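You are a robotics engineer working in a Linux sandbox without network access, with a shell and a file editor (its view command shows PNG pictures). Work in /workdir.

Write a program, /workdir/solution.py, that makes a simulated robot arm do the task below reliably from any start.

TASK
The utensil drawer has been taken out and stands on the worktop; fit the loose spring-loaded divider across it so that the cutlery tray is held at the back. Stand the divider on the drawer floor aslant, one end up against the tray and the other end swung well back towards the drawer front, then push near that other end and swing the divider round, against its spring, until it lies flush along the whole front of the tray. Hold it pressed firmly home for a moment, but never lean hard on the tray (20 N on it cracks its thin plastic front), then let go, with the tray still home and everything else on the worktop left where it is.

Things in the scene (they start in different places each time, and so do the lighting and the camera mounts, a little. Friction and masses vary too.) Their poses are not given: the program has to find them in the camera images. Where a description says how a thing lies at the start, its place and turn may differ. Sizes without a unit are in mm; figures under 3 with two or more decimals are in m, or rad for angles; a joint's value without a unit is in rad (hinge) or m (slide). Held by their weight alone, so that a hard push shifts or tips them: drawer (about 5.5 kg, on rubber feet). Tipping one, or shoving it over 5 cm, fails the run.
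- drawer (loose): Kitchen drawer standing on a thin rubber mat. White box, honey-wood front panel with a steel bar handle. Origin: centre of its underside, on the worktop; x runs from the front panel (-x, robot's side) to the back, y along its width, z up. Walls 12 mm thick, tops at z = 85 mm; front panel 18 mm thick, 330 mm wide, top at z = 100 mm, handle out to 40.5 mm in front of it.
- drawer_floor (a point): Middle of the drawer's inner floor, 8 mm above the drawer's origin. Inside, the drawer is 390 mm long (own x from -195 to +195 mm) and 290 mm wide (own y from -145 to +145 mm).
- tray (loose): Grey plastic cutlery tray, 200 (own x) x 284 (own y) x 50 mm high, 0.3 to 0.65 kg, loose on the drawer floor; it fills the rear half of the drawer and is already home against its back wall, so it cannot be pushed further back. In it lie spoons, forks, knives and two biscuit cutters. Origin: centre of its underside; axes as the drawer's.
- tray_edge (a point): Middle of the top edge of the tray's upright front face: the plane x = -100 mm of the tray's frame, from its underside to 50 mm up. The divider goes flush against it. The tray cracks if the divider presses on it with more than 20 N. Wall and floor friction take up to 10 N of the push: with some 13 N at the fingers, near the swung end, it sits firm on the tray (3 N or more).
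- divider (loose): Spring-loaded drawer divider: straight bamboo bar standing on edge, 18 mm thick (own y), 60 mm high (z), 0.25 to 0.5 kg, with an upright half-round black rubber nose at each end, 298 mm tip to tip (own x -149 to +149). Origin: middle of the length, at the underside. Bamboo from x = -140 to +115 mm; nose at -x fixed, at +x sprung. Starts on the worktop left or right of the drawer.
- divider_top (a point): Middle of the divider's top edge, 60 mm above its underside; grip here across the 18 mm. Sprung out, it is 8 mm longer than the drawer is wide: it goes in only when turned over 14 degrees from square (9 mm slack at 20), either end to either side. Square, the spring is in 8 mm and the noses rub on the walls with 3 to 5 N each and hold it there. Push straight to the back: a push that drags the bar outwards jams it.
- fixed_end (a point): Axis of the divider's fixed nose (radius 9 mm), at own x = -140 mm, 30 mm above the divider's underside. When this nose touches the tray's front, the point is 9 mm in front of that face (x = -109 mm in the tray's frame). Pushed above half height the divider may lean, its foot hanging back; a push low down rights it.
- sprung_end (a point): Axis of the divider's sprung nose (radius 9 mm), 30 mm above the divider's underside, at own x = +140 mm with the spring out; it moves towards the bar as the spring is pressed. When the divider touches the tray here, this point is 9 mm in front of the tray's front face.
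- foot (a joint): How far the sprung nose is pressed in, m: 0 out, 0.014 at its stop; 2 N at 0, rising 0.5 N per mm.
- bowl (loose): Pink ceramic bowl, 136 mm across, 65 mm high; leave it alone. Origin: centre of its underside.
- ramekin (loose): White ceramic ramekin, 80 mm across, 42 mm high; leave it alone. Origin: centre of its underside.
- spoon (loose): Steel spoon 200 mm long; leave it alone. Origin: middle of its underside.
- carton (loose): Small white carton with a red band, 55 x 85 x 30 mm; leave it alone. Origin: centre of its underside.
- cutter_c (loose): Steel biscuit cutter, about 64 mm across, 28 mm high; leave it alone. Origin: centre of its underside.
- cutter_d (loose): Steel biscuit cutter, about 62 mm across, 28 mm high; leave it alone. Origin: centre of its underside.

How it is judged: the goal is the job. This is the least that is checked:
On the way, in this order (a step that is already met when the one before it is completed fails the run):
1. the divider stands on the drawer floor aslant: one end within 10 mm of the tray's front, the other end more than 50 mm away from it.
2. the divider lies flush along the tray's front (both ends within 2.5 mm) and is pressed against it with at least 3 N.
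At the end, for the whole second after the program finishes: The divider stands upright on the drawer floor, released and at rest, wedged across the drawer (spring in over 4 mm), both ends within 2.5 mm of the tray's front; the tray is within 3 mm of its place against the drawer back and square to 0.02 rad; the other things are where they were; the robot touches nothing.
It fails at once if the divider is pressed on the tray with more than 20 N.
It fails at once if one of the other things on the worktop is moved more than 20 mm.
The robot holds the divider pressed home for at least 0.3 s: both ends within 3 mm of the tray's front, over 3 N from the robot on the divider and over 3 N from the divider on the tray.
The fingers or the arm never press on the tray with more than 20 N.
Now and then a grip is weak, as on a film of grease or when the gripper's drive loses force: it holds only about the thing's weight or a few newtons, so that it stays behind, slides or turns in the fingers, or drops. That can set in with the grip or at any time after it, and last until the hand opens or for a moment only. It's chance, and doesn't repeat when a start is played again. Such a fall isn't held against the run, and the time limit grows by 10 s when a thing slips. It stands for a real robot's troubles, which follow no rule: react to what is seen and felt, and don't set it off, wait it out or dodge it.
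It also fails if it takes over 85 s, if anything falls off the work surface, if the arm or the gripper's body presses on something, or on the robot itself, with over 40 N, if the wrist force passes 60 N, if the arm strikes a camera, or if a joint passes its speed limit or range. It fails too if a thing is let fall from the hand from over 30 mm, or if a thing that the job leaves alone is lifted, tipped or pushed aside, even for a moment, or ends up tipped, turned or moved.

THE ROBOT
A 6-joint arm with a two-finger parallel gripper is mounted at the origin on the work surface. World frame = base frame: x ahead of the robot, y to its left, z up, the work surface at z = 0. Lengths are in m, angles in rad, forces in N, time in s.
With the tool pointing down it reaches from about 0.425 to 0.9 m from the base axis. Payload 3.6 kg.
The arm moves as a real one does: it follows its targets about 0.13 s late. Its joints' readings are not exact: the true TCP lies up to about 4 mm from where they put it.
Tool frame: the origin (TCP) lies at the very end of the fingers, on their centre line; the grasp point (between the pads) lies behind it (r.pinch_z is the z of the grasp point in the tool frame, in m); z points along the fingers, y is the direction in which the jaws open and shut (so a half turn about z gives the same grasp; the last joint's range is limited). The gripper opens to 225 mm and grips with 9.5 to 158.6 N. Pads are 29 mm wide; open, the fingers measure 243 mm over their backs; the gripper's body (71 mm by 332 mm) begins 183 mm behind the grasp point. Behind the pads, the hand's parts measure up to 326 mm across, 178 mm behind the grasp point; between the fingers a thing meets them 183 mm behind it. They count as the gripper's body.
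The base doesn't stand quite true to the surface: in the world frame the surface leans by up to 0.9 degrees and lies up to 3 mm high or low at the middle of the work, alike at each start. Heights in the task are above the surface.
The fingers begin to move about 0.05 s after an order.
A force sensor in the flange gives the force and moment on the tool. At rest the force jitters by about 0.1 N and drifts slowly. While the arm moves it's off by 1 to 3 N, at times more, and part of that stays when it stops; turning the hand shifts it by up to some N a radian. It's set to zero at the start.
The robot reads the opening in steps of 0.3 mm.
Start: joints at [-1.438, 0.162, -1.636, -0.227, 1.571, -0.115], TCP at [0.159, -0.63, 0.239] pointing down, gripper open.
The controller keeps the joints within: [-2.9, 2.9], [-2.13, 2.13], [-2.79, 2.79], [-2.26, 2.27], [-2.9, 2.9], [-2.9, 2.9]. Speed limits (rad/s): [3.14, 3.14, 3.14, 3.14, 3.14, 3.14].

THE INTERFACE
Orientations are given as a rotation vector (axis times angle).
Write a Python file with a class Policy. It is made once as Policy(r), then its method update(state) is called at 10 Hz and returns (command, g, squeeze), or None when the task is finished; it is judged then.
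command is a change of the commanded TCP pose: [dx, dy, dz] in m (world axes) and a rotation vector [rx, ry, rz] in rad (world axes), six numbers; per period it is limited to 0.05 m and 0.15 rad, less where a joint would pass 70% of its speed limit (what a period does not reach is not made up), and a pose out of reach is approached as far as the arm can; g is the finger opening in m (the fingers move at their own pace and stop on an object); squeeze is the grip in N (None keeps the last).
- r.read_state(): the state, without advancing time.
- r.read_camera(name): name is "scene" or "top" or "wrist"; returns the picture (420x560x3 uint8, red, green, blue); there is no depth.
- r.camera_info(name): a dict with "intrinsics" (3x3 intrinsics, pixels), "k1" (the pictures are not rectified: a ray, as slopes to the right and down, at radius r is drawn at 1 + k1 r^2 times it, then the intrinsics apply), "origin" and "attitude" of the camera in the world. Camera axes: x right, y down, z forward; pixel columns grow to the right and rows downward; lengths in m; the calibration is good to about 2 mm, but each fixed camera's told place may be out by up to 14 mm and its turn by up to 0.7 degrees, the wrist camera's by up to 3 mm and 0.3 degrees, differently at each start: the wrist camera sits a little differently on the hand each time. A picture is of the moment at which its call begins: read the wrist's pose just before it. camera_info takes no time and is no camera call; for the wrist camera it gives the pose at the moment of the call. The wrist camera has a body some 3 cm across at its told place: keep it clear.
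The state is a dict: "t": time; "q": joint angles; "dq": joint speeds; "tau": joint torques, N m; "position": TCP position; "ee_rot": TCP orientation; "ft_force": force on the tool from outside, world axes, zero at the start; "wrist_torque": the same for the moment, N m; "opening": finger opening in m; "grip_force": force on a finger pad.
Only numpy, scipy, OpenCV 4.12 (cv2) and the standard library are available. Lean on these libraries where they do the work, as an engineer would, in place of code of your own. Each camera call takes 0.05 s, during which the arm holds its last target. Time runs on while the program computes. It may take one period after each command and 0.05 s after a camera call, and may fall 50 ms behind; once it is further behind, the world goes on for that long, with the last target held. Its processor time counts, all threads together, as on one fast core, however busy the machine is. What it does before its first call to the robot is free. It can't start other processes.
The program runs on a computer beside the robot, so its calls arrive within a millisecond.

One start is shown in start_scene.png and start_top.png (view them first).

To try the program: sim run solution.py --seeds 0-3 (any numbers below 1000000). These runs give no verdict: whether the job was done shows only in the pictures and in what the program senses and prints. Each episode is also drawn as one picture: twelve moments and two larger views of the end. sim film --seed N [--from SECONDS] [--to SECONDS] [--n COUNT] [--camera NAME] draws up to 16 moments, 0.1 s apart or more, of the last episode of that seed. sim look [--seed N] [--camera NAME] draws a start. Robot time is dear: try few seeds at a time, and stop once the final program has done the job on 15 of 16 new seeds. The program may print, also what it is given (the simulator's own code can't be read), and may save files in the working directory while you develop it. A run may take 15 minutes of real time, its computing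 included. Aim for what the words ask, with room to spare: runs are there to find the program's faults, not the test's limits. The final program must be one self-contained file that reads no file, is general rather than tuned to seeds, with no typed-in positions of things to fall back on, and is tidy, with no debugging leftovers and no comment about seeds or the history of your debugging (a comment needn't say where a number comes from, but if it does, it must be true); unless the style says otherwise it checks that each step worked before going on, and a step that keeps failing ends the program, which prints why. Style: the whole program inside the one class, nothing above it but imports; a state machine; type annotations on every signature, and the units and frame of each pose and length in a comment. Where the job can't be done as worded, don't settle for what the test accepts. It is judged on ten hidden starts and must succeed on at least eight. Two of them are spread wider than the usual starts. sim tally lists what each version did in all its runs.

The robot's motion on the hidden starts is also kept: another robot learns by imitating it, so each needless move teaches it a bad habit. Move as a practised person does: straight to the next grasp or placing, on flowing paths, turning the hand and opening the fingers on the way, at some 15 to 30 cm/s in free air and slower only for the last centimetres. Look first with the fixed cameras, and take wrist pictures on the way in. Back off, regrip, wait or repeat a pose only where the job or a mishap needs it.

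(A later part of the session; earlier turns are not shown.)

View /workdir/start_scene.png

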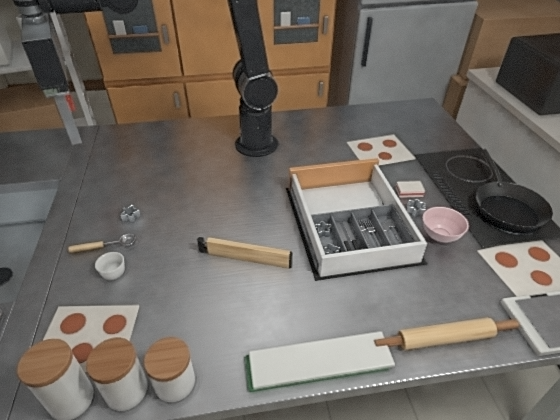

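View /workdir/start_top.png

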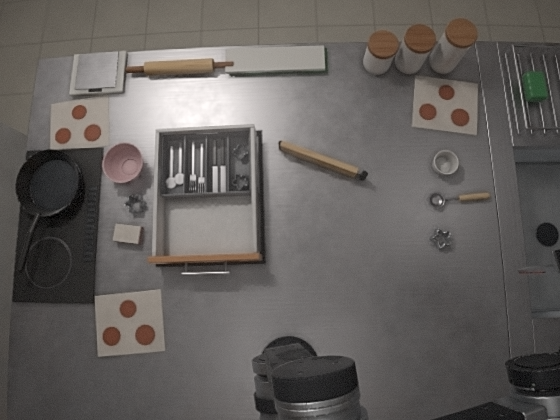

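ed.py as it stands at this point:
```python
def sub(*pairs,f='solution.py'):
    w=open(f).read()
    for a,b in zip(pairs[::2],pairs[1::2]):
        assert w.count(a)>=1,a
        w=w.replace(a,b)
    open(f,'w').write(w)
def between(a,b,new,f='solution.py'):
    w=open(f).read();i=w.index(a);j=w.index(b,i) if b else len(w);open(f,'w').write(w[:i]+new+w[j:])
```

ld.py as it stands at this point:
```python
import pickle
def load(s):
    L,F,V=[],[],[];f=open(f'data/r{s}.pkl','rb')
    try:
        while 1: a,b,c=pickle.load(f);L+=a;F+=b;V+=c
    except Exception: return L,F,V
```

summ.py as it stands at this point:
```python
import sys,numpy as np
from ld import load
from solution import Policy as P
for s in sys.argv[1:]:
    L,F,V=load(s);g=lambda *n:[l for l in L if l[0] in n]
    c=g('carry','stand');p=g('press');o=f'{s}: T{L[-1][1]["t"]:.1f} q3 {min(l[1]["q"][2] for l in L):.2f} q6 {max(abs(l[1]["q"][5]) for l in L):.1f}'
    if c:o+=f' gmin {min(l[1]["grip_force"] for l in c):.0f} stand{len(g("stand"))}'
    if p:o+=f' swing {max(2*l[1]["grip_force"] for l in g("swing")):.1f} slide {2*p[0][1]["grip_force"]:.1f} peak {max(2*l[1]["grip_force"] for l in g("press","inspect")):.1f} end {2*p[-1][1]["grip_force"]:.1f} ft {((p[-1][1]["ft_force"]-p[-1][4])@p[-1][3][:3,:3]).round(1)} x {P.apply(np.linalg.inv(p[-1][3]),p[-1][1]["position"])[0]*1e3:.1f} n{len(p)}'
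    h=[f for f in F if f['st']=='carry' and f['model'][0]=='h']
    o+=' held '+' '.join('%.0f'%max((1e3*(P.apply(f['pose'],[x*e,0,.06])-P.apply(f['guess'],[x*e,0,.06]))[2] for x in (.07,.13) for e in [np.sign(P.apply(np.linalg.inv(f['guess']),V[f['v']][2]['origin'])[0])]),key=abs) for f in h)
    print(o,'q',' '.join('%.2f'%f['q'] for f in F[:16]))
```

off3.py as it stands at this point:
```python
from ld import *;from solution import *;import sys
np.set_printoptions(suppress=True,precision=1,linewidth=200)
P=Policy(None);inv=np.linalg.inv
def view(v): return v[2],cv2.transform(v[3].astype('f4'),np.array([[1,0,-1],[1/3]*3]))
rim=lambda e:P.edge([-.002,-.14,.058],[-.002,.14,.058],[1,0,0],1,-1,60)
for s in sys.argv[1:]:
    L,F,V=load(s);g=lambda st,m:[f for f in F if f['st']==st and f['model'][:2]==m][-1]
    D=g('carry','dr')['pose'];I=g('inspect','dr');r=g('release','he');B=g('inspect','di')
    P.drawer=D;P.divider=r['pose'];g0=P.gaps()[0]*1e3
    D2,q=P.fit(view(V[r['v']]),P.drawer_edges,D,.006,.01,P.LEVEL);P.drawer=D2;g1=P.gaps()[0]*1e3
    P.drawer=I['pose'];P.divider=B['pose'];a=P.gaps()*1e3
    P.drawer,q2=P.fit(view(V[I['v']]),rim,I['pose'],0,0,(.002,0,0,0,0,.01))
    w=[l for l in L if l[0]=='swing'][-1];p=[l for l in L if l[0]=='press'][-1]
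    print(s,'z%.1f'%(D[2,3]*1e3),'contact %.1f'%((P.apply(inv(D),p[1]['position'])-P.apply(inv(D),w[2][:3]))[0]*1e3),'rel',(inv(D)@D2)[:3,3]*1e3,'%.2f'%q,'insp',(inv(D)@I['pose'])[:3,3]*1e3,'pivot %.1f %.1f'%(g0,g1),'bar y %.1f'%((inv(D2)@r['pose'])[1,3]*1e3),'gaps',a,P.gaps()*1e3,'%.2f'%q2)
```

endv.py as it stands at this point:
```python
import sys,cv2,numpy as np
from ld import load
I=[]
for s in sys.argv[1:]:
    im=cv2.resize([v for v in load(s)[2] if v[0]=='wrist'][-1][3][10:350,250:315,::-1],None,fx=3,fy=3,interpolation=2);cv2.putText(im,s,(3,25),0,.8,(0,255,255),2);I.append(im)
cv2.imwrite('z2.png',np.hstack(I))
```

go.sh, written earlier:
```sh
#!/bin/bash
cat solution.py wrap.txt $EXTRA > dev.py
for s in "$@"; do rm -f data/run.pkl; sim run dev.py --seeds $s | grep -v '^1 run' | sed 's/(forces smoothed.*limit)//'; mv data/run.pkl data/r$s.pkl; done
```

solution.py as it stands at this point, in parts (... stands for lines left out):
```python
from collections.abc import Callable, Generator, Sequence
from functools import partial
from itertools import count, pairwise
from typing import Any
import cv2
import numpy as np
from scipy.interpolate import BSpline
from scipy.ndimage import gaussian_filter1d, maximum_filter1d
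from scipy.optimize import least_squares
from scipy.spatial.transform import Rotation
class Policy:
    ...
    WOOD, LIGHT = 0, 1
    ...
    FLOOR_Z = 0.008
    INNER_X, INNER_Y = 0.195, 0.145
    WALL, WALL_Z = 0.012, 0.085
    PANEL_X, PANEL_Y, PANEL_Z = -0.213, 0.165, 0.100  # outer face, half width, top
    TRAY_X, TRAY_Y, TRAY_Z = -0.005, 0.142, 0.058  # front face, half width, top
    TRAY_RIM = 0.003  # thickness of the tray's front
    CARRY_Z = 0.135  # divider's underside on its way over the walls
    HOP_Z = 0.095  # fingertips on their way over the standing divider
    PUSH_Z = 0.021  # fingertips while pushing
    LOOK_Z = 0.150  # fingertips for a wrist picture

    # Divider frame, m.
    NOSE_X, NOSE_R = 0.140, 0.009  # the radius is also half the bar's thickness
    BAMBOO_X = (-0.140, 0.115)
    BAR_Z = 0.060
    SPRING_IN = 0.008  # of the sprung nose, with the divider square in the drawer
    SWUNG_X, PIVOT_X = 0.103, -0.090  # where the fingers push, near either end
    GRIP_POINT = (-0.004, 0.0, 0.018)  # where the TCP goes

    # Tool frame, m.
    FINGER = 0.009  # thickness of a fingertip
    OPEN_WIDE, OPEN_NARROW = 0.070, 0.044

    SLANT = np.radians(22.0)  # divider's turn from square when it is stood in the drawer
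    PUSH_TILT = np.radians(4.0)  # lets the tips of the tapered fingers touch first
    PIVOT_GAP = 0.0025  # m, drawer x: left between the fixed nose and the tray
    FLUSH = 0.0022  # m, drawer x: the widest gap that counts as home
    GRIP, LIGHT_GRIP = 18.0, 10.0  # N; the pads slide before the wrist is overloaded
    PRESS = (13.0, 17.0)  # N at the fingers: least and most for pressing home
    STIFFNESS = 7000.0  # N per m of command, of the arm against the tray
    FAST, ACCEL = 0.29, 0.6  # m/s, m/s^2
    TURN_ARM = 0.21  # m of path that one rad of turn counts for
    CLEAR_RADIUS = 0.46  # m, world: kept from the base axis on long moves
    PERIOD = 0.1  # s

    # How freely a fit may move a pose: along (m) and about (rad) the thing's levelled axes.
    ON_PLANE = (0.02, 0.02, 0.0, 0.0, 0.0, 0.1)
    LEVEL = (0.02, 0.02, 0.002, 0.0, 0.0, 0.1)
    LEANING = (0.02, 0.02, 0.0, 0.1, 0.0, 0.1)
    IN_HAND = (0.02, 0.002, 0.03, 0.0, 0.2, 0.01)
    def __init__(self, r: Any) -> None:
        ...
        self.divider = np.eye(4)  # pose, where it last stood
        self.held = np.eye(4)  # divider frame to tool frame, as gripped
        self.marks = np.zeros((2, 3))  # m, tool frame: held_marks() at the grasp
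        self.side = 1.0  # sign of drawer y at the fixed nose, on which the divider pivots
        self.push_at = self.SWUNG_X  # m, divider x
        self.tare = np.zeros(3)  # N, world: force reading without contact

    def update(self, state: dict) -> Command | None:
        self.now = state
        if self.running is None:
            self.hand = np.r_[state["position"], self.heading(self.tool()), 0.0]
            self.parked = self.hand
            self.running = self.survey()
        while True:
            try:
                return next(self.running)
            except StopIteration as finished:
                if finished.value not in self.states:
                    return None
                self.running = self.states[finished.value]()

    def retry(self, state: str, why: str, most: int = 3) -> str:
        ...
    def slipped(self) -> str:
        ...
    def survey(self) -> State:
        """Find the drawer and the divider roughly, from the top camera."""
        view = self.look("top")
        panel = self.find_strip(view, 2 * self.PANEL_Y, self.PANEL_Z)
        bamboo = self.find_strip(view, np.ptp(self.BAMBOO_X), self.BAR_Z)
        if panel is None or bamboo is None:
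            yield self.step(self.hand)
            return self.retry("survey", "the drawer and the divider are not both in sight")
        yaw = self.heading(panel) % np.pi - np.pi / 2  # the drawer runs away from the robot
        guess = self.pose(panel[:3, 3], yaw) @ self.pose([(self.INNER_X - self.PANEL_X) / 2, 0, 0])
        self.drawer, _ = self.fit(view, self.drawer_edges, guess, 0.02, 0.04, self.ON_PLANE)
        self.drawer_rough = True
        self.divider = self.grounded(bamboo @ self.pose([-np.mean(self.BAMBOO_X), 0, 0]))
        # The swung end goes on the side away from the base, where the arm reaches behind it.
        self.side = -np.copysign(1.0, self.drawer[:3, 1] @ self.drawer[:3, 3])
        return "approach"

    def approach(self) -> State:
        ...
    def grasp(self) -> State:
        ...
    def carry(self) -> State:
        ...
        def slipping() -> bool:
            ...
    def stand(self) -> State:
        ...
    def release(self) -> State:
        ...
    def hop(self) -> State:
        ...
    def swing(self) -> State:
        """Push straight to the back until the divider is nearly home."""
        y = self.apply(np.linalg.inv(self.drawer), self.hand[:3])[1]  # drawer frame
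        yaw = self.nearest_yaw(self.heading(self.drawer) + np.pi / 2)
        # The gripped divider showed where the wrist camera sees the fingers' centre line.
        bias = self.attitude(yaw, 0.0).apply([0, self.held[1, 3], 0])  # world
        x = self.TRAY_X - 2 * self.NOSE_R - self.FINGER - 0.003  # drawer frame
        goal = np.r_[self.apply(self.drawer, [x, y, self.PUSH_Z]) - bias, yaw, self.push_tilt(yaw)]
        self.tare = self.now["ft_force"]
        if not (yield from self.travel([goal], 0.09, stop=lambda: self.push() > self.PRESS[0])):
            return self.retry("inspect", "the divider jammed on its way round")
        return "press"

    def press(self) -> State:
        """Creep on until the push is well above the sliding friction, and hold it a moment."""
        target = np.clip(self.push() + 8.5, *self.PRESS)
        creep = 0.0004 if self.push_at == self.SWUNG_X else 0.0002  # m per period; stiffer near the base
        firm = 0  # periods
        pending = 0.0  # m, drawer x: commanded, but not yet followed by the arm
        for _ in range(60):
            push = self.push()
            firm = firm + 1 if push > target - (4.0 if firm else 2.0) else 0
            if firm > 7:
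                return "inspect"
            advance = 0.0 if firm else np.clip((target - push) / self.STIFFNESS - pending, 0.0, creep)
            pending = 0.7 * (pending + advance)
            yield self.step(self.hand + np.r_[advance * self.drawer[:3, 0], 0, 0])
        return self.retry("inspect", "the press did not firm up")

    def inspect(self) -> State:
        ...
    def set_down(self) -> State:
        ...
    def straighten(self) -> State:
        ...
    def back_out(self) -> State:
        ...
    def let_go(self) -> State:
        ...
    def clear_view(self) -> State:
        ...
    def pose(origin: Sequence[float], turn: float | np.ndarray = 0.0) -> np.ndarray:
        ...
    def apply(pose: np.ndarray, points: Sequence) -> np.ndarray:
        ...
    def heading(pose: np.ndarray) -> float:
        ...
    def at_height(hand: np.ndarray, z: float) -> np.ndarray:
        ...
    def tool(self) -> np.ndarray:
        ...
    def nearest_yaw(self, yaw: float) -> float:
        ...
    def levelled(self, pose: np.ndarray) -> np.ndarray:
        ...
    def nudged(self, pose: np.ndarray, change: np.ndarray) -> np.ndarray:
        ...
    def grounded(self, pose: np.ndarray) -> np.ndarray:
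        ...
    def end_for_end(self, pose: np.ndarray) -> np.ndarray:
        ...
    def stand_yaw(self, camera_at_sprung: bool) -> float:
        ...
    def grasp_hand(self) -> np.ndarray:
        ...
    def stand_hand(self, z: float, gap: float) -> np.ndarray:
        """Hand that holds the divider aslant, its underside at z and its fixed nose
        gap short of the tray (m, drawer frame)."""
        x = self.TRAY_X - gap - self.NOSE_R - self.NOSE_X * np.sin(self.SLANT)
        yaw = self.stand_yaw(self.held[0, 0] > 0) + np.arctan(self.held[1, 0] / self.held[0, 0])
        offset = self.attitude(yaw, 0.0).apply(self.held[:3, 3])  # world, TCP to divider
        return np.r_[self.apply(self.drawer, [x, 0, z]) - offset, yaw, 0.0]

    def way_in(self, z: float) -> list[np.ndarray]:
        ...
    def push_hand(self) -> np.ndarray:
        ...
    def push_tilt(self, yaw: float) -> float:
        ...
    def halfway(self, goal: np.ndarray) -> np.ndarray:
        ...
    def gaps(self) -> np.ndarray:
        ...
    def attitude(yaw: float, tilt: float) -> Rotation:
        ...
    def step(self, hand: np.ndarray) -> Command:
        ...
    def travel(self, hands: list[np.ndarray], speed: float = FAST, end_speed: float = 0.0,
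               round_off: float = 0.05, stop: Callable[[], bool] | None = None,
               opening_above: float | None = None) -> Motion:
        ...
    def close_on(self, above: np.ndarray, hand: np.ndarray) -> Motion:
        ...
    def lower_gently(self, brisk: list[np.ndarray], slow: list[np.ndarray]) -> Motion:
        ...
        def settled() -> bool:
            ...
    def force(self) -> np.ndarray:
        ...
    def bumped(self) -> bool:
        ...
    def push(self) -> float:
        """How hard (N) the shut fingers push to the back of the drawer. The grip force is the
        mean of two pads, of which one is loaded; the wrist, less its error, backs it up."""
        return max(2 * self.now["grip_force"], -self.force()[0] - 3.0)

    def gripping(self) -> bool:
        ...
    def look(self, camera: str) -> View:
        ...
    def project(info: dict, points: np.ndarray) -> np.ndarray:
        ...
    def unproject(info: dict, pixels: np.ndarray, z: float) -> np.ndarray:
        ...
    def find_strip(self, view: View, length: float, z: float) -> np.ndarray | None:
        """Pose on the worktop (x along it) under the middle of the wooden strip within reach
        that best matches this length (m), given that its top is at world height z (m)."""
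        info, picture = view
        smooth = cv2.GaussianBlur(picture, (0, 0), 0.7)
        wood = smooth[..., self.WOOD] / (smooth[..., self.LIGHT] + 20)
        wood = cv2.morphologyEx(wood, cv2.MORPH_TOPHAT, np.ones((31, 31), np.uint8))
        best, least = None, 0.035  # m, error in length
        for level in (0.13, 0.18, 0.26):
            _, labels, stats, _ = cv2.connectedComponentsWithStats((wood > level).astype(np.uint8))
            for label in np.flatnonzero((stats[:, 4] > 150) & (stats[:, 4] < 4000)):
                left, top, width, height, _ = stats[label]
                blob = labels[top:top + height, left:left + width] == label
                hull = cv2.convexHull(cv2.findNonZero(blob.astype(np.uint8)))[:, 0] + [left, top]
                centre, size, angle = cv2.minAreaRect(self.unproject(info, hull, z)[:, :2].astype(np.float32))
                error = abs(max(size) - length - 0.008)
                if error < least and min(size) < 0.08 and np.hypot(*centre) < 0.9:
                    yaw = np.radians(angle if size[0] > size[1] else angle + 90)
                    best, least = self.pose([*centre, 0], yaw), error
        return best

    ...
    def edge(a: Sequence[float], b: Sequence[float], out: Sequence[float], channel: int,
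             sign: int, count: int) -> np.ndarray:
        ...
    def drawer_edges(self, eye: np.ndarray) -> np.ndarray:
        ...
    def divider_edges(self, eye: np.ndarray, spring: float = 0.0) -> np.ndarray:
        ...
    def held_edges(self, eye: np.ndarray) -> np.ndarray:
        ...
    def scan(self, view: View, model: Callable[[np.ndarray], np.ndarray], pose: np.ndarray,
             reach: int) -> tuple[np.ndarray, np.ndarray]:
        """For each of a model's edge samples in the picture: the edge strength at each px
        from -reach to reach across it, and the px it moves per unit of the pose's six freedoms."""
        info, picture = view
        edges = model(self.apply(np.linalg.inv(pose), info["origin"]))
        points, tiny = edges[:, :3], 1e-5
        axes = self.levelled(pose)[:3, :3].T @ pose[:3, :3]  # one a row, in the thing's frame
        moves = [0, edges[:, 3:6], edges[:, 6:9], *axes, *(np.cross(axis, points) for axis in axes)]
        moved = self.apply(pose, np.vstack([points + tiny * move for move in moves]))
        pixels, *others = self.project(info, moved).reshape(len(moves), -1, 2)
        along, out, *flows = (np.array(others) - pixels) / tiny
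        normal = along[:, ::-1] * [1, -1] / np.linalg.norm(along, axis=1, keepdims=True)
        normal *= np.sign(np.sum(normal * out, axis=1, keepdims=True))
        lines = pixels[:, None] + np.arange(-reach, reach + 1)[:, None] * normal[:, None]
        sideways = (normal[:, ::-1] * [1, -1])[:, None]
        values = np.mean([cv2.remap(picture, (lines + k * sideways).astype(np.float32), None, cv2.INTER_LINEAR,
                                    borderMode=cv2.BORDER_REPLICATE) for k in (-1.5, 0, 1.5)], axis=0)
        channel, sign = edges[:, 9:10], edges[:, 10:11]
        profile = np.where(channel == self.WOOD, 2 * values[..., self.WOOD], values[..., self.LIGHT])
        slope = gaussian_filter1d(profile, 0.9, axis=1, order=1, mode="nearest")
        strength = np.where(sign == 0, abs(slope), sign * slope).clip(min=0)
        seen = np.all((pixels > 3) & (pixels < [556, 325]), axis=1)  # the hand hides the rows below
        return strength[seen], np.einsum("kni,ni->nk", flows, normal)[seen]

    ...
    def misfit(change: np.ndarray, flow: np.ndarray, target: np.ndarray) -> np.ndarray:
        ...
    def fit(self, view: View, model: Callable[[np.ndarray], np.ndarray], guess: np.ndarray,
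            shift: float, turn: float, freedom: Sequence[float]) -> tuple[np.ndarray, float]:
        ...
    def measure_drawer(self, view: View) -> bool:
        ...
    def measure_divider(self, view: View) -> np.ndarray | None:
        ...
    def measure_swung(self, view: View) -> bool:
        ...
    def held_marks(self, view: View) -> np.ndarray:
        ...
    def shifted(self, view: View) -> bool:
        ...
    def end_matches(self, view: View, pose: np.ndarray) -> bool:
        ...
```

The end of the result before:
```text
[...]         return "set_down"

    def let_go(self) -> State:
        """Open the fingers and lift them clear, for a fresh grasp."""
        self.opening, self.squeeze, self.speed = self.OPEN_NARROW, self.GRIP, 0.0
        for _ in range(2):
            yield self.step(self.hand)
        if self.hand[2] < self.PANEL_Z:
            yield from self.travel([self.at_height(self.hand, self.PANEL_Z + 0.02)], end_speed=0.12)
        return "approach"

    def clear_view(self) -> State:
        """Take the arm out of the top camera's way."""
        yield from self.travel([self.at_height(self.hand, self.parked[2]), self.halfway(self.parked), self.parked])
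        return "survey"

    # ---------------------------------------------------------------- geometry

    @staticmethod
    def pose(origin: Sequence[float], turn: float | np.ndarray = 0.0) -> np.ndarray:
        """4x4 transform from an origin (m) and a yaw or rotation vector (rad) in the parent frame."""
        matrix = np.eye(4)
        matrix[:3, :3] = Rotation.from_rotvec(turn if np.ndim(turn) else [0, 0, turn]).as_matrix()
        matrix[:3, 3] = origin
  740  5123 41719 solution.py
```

```bash
cd /workdir; python3 - <<'E'
from ed import *
sub('''        self.divider = self.grounded(bamboo @ self.pose([-np.mean(self.BAMBOO_X), 0, 0]))
''','''        # The dark sprung nose stands off from the bamboo: that tells the ends apart.
        guess = self.grounded(bamboo @ self.pose([-np.mean(self.BAMBOO_X), 0, 0]))
        self.divider = min(guess, self.end_for_end(guess),
                           key=lambda pose: self.colour(view, pose, self.NOSE_X)[self.LIGHT])
''','''        if not (yield from self.travel([goal], 0.09, stop=lambda: self.push() > self.PRESS[0])):
''','''        yield from self.travel([goal], 0.09, stop=lambda: self.push() > self.PRESS[0])
        if np.linalg.norm(goal[:3] - self.hand[:3]) > 0.003:
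''',"[0] - 3.0)","[0] - 4.0)","    def update(self, state: dict) -> Command | None:\n",'    def update(self, state: dict) -> Command | None:\n        """Run the state machine on to its next command; None once it is "done" or has "failed"."""\n')
between("        info, picture = view\n        end = np.sign",None,'''        end = np.sign(self.apply(np.linalg.inv(pose), view[0]["origin"])[0])
        bamboo, behind, nose = (self.colour(view, pose, end * x) for x in (0.100, 0.123, 0.1445))  # m, divider x
        gap = behind[self.WOOD] < 0.5 * bamboo[self.WOOD]
        return bool(gap == (end > 0) and np.all(nose < 0.7 * bamboo))

    def colour(self, view: View, pose: np.ndarray, x: float) -> np.ndarray:
        """The picture's channels at x (m, divider frame) along the top of a divider at this pose."""
        info, picture = view
        pixel = self.project(info, self.apply(pose, [[x, 0, self.BAR_Z]]))[0]
        return np.array([cv2.getRectSubPix(plane, (3, 3), tuple(pixel)).mean() for plane in cv2.split(picture)])
''')
E
cat > off5.py <<'E'
from ld import *;from solution import *;import sys
np.set_printoptions(suppress=True,precision=2)
class Rb:
    def camera_info(s,n): return s.d[2]
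    def read_camera(s,n): return s.d[3]
r=Rb()
for s in sys.argv[1:]:
    L,F,V=load(s);r.d=V[0];P=Policy(r);list(P.survey());g=P.divider;r.d=V[1];v=P.look('');f=P.measure_divider(v)
    e=np.sign(P.apply(np.linalg.inv(f),v[0]['origin'])[0]);b,h,n=(P.colour(v,f,e*x) for x in (.1,.123,.1445))
    print(s,'polarity ok',f[:3,0]@g[:3,0]>0,(np.linalg.inv(g)@f)[:2,3]*1e3,e,b,'%.2f'%(h/b)[0],n/b)
E
python3 off5.py 0 1 2 3 4 5 6 7 8 9 13 14
```

```text
0 polarity ok True [4.33 7.82] -1.0 [ 61.05 149.97] 1.00 [0.04 0.32]
1 polarity ok True [14.18 -9.98] 1.0 [ 55.95 148.04] 0.02 [0.04 0.39]
2 polarity ok True [14.61 -0.85] 1.0 [ 66.89 165.21] 0.03 [0.04 0.26]
3 polarity ok True [-3.35 -8.65] -1.0 [ 62.85 174.5 ] 0.99 [0.03 0.3 ]
4 polarity ok True [ 5.17 10.6 ] 1.0 [ 47.91 122.11] -0.02 [0.04 0.35]
5 polarity ok True [-0.97  1.32] 1.0 [ 43.63 111.94] 0.02 [0.04 0.27]
6 polarity ok True [5.21 1.07] -1.0 [ 50.68 130.42] 1.00 [0.05 0.23]
7 polarity ok True [2.92 9.09] 1.0 [ 60.8  156.49] 0.02 [0.03 0.36]
8 polarity ok True [-5.99  4.12] 1.0 [ 51.84 137.26] -0.05 [0.03 0.26]
9 polarity ok True [-0.98 16.25] -1.0 [ 53.35 128.74] 0.97 [0.08 0.42]
13 polarity ok True [-19.23  -0.53] 1.0 [ 54.32 138.95] 0.03 [0.05 0.43]
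14 polarity ok True [16.07  7.5 ] -1.0 [ 48.33 134.37] 1.00 [0.08 0.45]
```

```bash
cd /workdir; sed -i 's/np.all(nose < 0.7 \* bamboo)/np.all(nose < bamboo * [0.5, 0.85])/' solution.py; S="101 102 103 104 105 106 107 108"; ./go.sh $S | grep -v -e printed -e drawn; python3 summ.py $S | sed 's/ q .*//'; python3 off3.py $S | cut -d' ' -f1-4; python3 endv.py $S
```

View /workdir/z2.png

```text
seed 101: ran (19.55 s)
  peaks : {'wrist_N': 14.42, 'joint_speed': 0.45}
    The divider is home: its ends are 0.3 and 0.6 mm from the tray.
seed 102: ran (18.35 s)
  peaks : {'wrist_N': 16.61, 'joint_speed': 0.28}
    The divider is home: its ends are 1.4 and 1.2 mm from the tray.
seed 103: ran (18.55 s)
  peaks : {'wrist_N': 15.88, 'joint_speed': 0.28}
    The divider is home: its ends are 0.2 and 0.0 mm from the tray.
seed 104: ran (16.2 s)
  peaks : {'wrist_N': 15.08, 'joint_speed': 0.3}
    The divider is home: its ends are -0.1 and 0.3 mm from the tray.
seed 105: ran (23.55 s)
  peaks : {'wrist_N': 17.89, 'joint_speed': 0.33}
    Trying again: the divider is not flush with the tray.
    The divider is home: its ends are 1.5 and 0.7 mm from the tray.
seed 106: ran (22.8 s)
  peaks : {'wrist_N': 19.98, 'joint_speed': 0.31}
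    Trying again: the divider is not flush with the tray.
    The divider is home: its ends are 1.2 and 0.6 mm from the tray.
seed 107: ran (17.85 s)
  peaks : {'wrist_N': 14.78, 'joint_speed': 0.28}
    The divider is home: its ends are 0.5 and 0.1 mm from the tray.
seed 108: ran (16.35 s)
  peaks : {'wrist_N': 23.55, 'joint_speed': 0.28}
    The divider is home: its ends are 0.6 and 1.3 mm from the tray.
101: T18.2 q3 -2.31 q6 2.3 gmin 18 stand18 swing 4.8 slide 4.5 peak 12.4 end 12.4 ft [-10.4  -3.1   8.6] x -31.3 n23 held 2 2 3 3 -2 3 4 3
102: T17.0 q3 -2.30 q6 1.5 gmin 18 stand15 swing 5.1 slide 4.8 peak 11.8 end 11.8 ft [-12.6   2.2   8.2] x -31.7 n21 held -8 -8 -7 -7 -5 -6 -7 -6
103: T17.2 q3 -2.49 q6 1.5 gmin 18 stand17 swing 5.0 slide 4.7 peak 13.3 end 13.3 ft [-13.3  -2.4   8.9] x -28.9 n21 held -3 -4 -4 -3 -4 -4
104: T14.8 q3 -2.38 q6 2.0 gmin 18 stand15 swing 5.7 slide 5.3 peak 12.5 end 12.5 ft [-14.1   4.4   8.2] x -31.9 n20 held -2 -3 -4 -3 -2
105: T22.2 q3 -2.44 q6 1.7 gmin 18 stand15 swing 6.6 slide 6.2 peak 15.4 end 15.4 ft [-14.7  -1.5   8.5] x -35.1 n44 held -3 -4 -5 -5 -6 -6 -6 -6 -7
106: T21.4 q3 -2.40 q6 1.5 gmin 18 stand17 swing 6.7 slide 6.2 peak 14.7 end 14.6 ft [-15.1   1.3  13.5] x -33.2 n39 held -3 -4 -2 -4 -4 -4
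107: T16.5 q3 -2.38 q6 1.6 gmin 18 stand13 swing 5.6 slide 5.3 peak 12.2 end 12.2 ft [-12.7   3.5   8.2] x -30.7 n25 held -6 -6 -6 -5 -5 -6 -6 -7
108: T15.0 q3 -2.45 q6 1.9 gmin 18 stand15 swing 5.6 slide 5.2 peak 14.8 end 14.8 ft [-13.7   2.2  11.1] x -32.8 n18 held -1 -3 -3 -5 -4 -4
101 z0.6 contact 4.6
102 z-1.1 contact 3.6
103 z-1.6 contact 4.0
104 z1.7 contact 3.2
105 z0.9 contact 2.6
106 z0.8 contact 1.5
107 z-1.9 contact 4.9
108 z-0.2 contact 2.4
```

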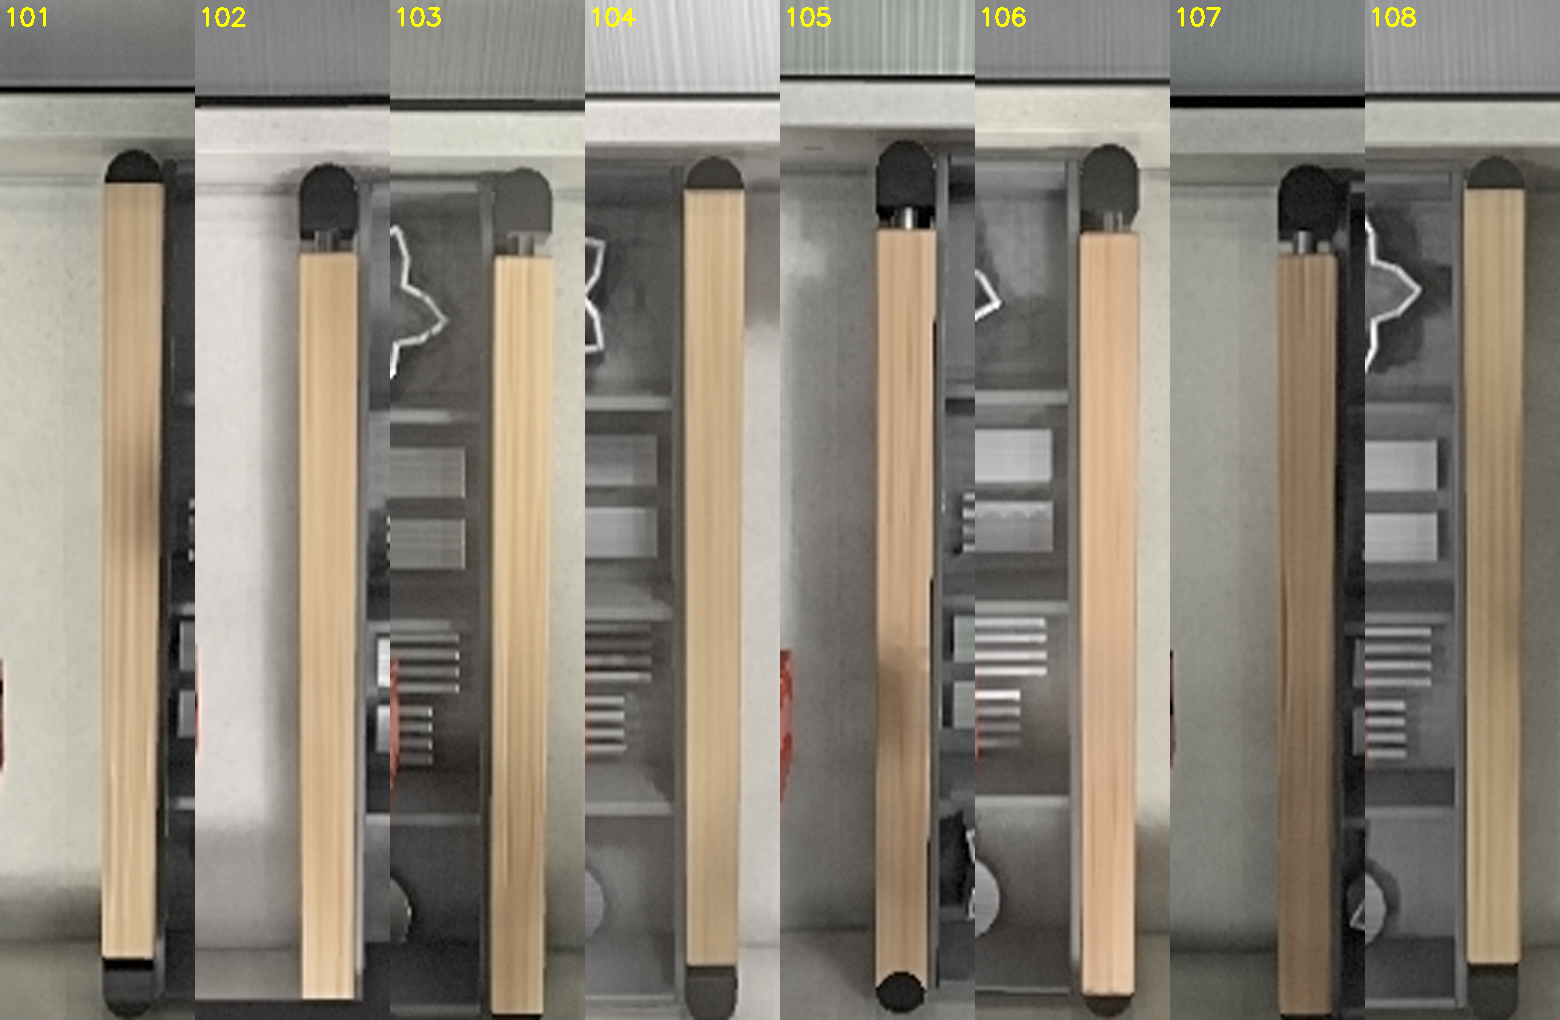

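```bash
cd /workdir; cat > off6.py <<'E'
from ld import *;from solution import *;import sys
np.set_printoptions(suppress=True,precision=1,linewidth=200)
P=Policy(None);inv=np.linalg.inv;I=[]
for s in sys.argv[1:]:
    L,F,V=load(s);g=lambda st,m:[f for f in F if f['st']==st and f['model'][:2]==m][0]
    D=g('carry','dr')['pose'];r=g('release','he');P.drawer=D;P.divider=r['pose'];a=P.gaps()[0]*1e3
    P.drawer=g('inspect','dr')['pose'];b=P.gaps()[0]*1e3;y=145-9-abs(P.apply(inv(P.drawer)@r['pose'],[-.14,0,0])[1])*1e3;P.divider=g('inspect','di')['pose']
    print(s,'release %.1f (%.1f) wall %.1f'%(a,b,y),'final',P.gaps()*1e3,'cam',np.sign(P.apply(inv(r['pose']),V[r['v']][2]['origin'])[0]),'y %.2f'%D[1,3])
    I.append(cv2.resize(V[g('inspect','di')['v']][3][30:360,265:320,::-1],None,fx=3,fy=3,interpolation=2))
cv2.imwrite('z.png',np.hstack(I[:8]))
E
python3 off6.py 105 106 102 101 103 104 107 108 2 13 5 7 9 0 3 14
```

View /workdir/z.png

```text
105 release 1.3 (2.5) wall 8.1 final [2.8 0.9] cam 1.0 y 0.23
106 release 0.7 (2.4) wall 6.9 final [4.5 0.5] cam 1.0 y -0.22
102 release 1.1 (2.7) wall 6.3 final [1.4 1.2] cam 1.0 y 0.27
101 release 2.5 (2.2) wall 8.4 final [0.3 0.6] cam -1.0 y -0.28
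103 release 1.0 (0.6) wall 6.6 final [0.2 0. ] cam 1.0 y -0.22
104 release 1.6 (0.8) wall 6.2 final [-0.1  0.3] cam -1.0 y 0.15
107 release 1.0 (2.3) wall 8.4 final [0.5 0.1] cam 1.0 y 0.28
108 release 0.7 (0.6) wall 6.4 final [0.6 1.3] cam -1.0 y 0.16
2 release 0.2 (0.5) wall 7.1 final [1.4 1.2] cam 1.0 y 0.20
13 release -0.5 (0.2) wall 6.3 final [0.7 0.3] cam 1.0 y -0.16
5 release 1.7 (3.0) wall 6.0 final [0.3 0.1] cam 1.0 y -0.24
7 release 1.2 (1.6) wall 6.5 final [0.4 0.7] cam 1.0 y -0.26
9 release 7.1 (6.3) wall 8.7 final [7.1 0.8] cam -1.0 y -0.24
Traceback (most recent call last):
  File "/workdir/off6.py", line 6, in <module>
    D=g('carry','dr')['pose'];r=g('release','he');P.drawer=D;P.divider=r['pose'];a=P.gaps()[0]*1e3
                                ~^^^^^^^^^^^^^^^^
  File "/workdir/off6.py", line 5, in <lambda>
    L,F,V=load(s);g=lambda st,m:[f for f in F if f['st']==st and f['model'][:2]==m][0]
                                ~~~~~~~~~~~~~~~~~~~~~~~~~~~~~~~~~~~~~~~~~~~~~~~~~~~^^^
IndexError: list index out of range
```

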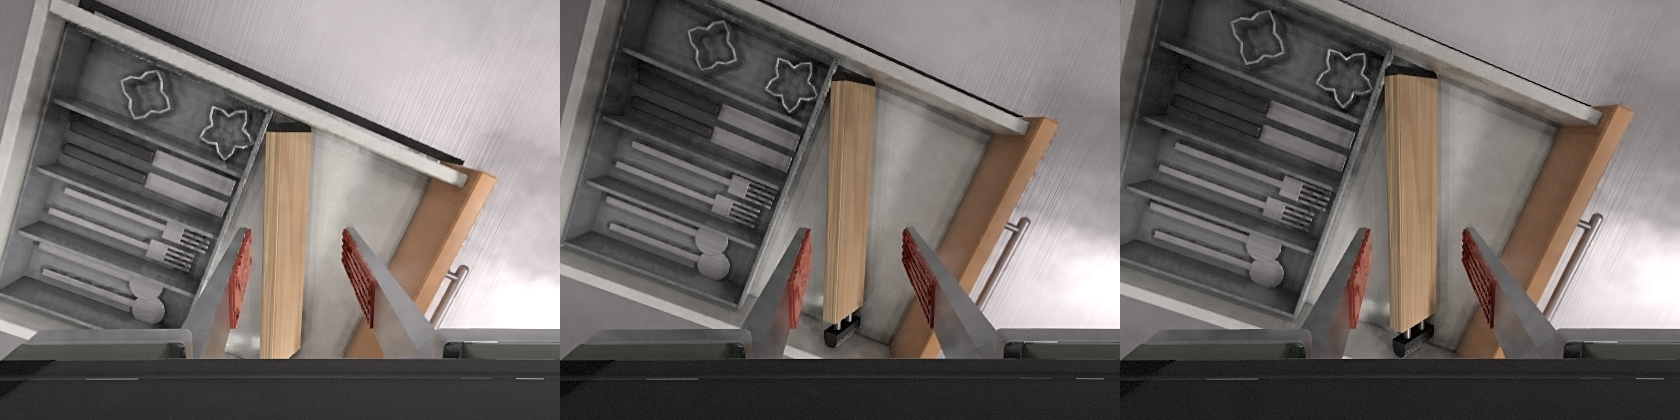

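```bash
cd /workdir; python3 - <<'E'
from ed import *
sub("0.103, -0.090","0.085, -0.090","PIVOT_GAP = 0.0025  # m, drawer x: left between the fixed nose and the tray","PIVOT_GAP = 0.002  # m, drawer frame: left between the fixed nose and its corner",
"gap short of the tray (m, drawer frame).","gap short of the tray and about as far from its wall (m, drawer frame).",
"        yaw = self.stand_yaw(self.held","        slack = self.INNER_Y - self.NOSE_R - self.NOSE_X * np.cos(self.SLANT)  # at either wall\n        y = self.side * max(0.0, slack - gap - 0.0005)\n        yaw = self.stand_yaw(self.held","[x, 0, z]) - offset","[x, y, z]) - offset")
E
S="105 106 9 102"; ./go.sh $S | grep -v -e printed -e drawn; python3 summ.py $S | sed 's/ q .*//'; python3 off6.py $S
```

```text
seed 105: ran (18.4 s)
  peaks : {'wrist_N': 17.09, 'joint_speed': 0.27}
    The divider is home: its ends are 1.6 and 1.4 mm from the tray.
seed 106: ran (18.85 s)
  peaks : {'wrist_N': 18.93, 'joint_speed': 0.3}
    The divider is home: its ends are 1.4 and 0.8 mm from the tray.
seed 9: ran (19.1 s)
  peaks : {'wrist_N': 20.64, 'joint_speed': 0.46}
    The divider is home: its ends are 0.3 and 0.8 mm from the tray.
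seed 102: ran (18.65 s)
  peaks : {'wrist_N': 17.62, 'joint_speed': 0.28}
    The divider is home: its ends are 1.4 and 1.2 mm from the tray.
105: T17.1 q3 -2.46 q6 1.7 gmin 18 stand15 swing 7.5 slide 7.1 peak 13.6 end 12.6 ft [-16.2   6.7   6.3] x -34.4 n23 held -3 -4 -5 -5 -6 -6 -6 -6 -7
106: T17.5 q3 -2.41 q6 1.5 gmin 18 stand17 swing 7.5 slide 7.0 peak 15.5 end 15.5 ft [-17.9  -6.9   9. ] x -30.4 n31 held -3 -4 -2 -4 -4 -4
9: T17.8 q3 -2.46 q6 2.4 gmin 18 stand16 swing 7.7 slide 7.3 peak 17.5 end 17.5 ft [-17.6  -7.3   8.7] x -33.4 n29 held -3 -2 -1 5 -2 2 2
102: T17.3 q3 -2.32 q6 1.5 gmin 18 stand15 swing 5.6 slide 5.3 peak 14.6 end 14.6 ft [-15.6   2.2   9.9] x -31.6 n24 held -8 -8 -7 -7 -5 -6 -7 -6
105 release 0.8 (2.1) wall 3.9 final [1.6 1.4] cam 1.0 y 0.23
106 release 0.3 (2.0) wall 3.0 final [1.4 0.8] cam 1.0 y -0.22
9 release 1.8 (0.4) wall 5.0 final [0.3 0.8] cam -1.0 y -0.24
102 release 0.7 (2.4) wall 2.5 final [1.4 1.2] cam 1.0 y 0.27
```

```bash
cd /workdir; sed -i 's/self.push() + 8.5/self.push() + 9.5/; s/STIFFNESS = 7000.0/STIFFNESS = 8000.0/' solution.py; md5sum solution.py; S=$(seq 201 208); ./go.sh $S | grep -v -e printed -e drawn; python3 summ.py $S | sed 's/ q .*//'; python3 off6.py $S; python3 endv.py $S
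```

View /workdir/z2.png

```text
a55f1e4879e4cfa4cf448aa5da44f12f  solution.py
seed 201: ran (18.9 s)
  peaks : {'wrist_N': 18.57, 'joint_speed': 0.29}
    The divider is home: its ends are 1.1 and 0.9 mm from the tray.
seed 202: ran (17.95 s)
  peaks : {'wrist_N': 17.87, 'joint_speed': 0.33}
    The divider is home: its ends are 1.2 and 1.0 mm from the tray.
seed 203: ran (18.95 s)
  peaks : {'wrist_N': 23.31, 'joint_speed': 0.34}
    The divider is home: its ends are 0.6 and 0.1 mm from the tray.
seed 204: ran (17.95 s)
  peaks : {'wrist_N': 16.92, 'joint_speed': 0.28}
    The divider is home: its ends are 1.2 and 0.8 mm from the tray.
seed 205: ran (17.55 s)
  peaks : {'wrist_N': 19.62, 'joint_speed': 0.28}
    The divider is home: its ends are 0.7 and 1.1 mm from the tray.
seed 206: ran (17.75 s)
  peaks : {'wrist_N': 19.58, 'joint_speed': 0.32}
    The divider is home: its ends are 0.3 and 0.8 mm from the tray.
seed 207: stopped at 31.07 s: the force at the wrist passed 60 N (31.07 s, 0.51 s of it while the program computed)
  peaks : {'wrist_N': 64.56, 'joint_speed': 0.4}
    Trying again: the divider slipped in the fingers.
    Trying again: the divider met something on the way in.
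    Trying again: the divider does not stand aslant at the tray.
    Trying again: the divider is not seen between the fingers.
    Trying again: the divider is not seen between the fingers.
    Trying again: the divider is not seen between the fingers.
    Trying again: the fingers did not close on the divider.
seed 208: ran (17.55 s)
  peaks : {'wrist_N': 20.46, 'joint_speed': 0.28}
    The divider is home: its ends are 0.2 and 0.6 mm from the tray.
201: T17.6 q3 -2.41 q6 1.6 gmin 18 stand14 swing 7.3 slide 6.8 peak 15.3 end 15.2 ft [-16.8   5.7   9.2] x -32.3 n26 held -8 -8 -8 -7 -7 -6 -8 -7 -8
202: T16.6 q3 -2.49 q6 1.7 gmin 18 stand14 swing 5.4 slide 5.0 peak 14.3 end 14.2 ft [-15.3   3.1  11.1] x -31.7 n18 held -7 -7 -7 -7 -9 -9 -9 -9
203: T17.6 q3 -2.57 q6 1.9 gmin 18 stand13 swing 7.7 slide 7.2 peak 17.9 end 17.9 ft [-18.4   5.8  13.6] x -31.5 n31 held -8 -8 -8 -6 -6 -6 -7 -8
204: T16.6 q3 -2.55 q6 1.7 gmin 18 stand14 swing 6.1 slide 5.7 peak 13.8 end 13.8 ft [-14.4   4.    9.5] x -31.3 n25 held -8 -8 -9 -9 -8 -9 -9 -9
205: T16.2 q3 -2.56 q6 1.7 gmin 18 stand17 swing 5.9 slide 5.5 peak 13.2 end 13.2 ft [-13.4   4.2   8.7] x -30.4 n21 held -2 -2 3 -2 3 3
206: T16.4 q3 -2.38 q6 2.1 gmin 18 stand15 swing 7.7 slide 7.3 peak 16.1 end 16.1 ft [-15.5   6.3   7.9] x -32.6 n28 held -5 -5 -5 -5 -6 -5
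207: T31.1 q3 -2.39 q6 1.5 gmin 10 stand8 held -39 -2 -4 -4 -2 1 -1
208: T16.2 q3 -2.56 q6 2.0 gmin 18 stand18 swing 6.9 slide 6.4 peak 16.4 end 16.4 ft [-17.2   6.1  10. ] x -31.4 n21 held 1 1 1 1 -1 -3
201 release 1.9 (2.7) wall 1.7 final [1.1 0.9] cam 1.0 y 0.29
202 release 1.4 (1.5) wall 2.4 final [1.2 1. ] cam 1.0 y 0.23
203 release 2.3 (2.7) wall 2.9 final [0.6 0.1] cam 1.0 y 0.07
204 release 0.8 (1.4) wall 2.6 final [1.2 0.8] cam 1.0 y 0.18
205 release 0.2 (1.7) wall 0.8 final [0.7 1.1] cam 1.0 y 0.13
206 release 0.7 (-0.7) wall 3.2 final [0.3 0.8] cam -1.0 y 0.26
Traceback (most recent call last):
  File "/workdir/off6.py", line 7, in <module>
    P.drawer=g('inspect','dr')['pose'];b=P.gaps()[0]*1e3;y=145-9-abs(P.apply(inv(P.drawer)@r['pose'],[-.14,0,0])[1])*1e3;P.divider=g('inspect','di')['pose']
             ~^^^^^^^^^^^^^^^^
  File "/workdir/off6.py", line 5, in <lambda>
    L,F,V=load(s);g=lambda st,m:[f for f in F if f['st']==st and f['model'][:2]==m][0]
                                ~~~~~~~~~~~~~~~~~~~~~~~~~~~~~~~~~~~~~~~~~~~~~~~~~~~^^^
IndexError: list index out of range
```

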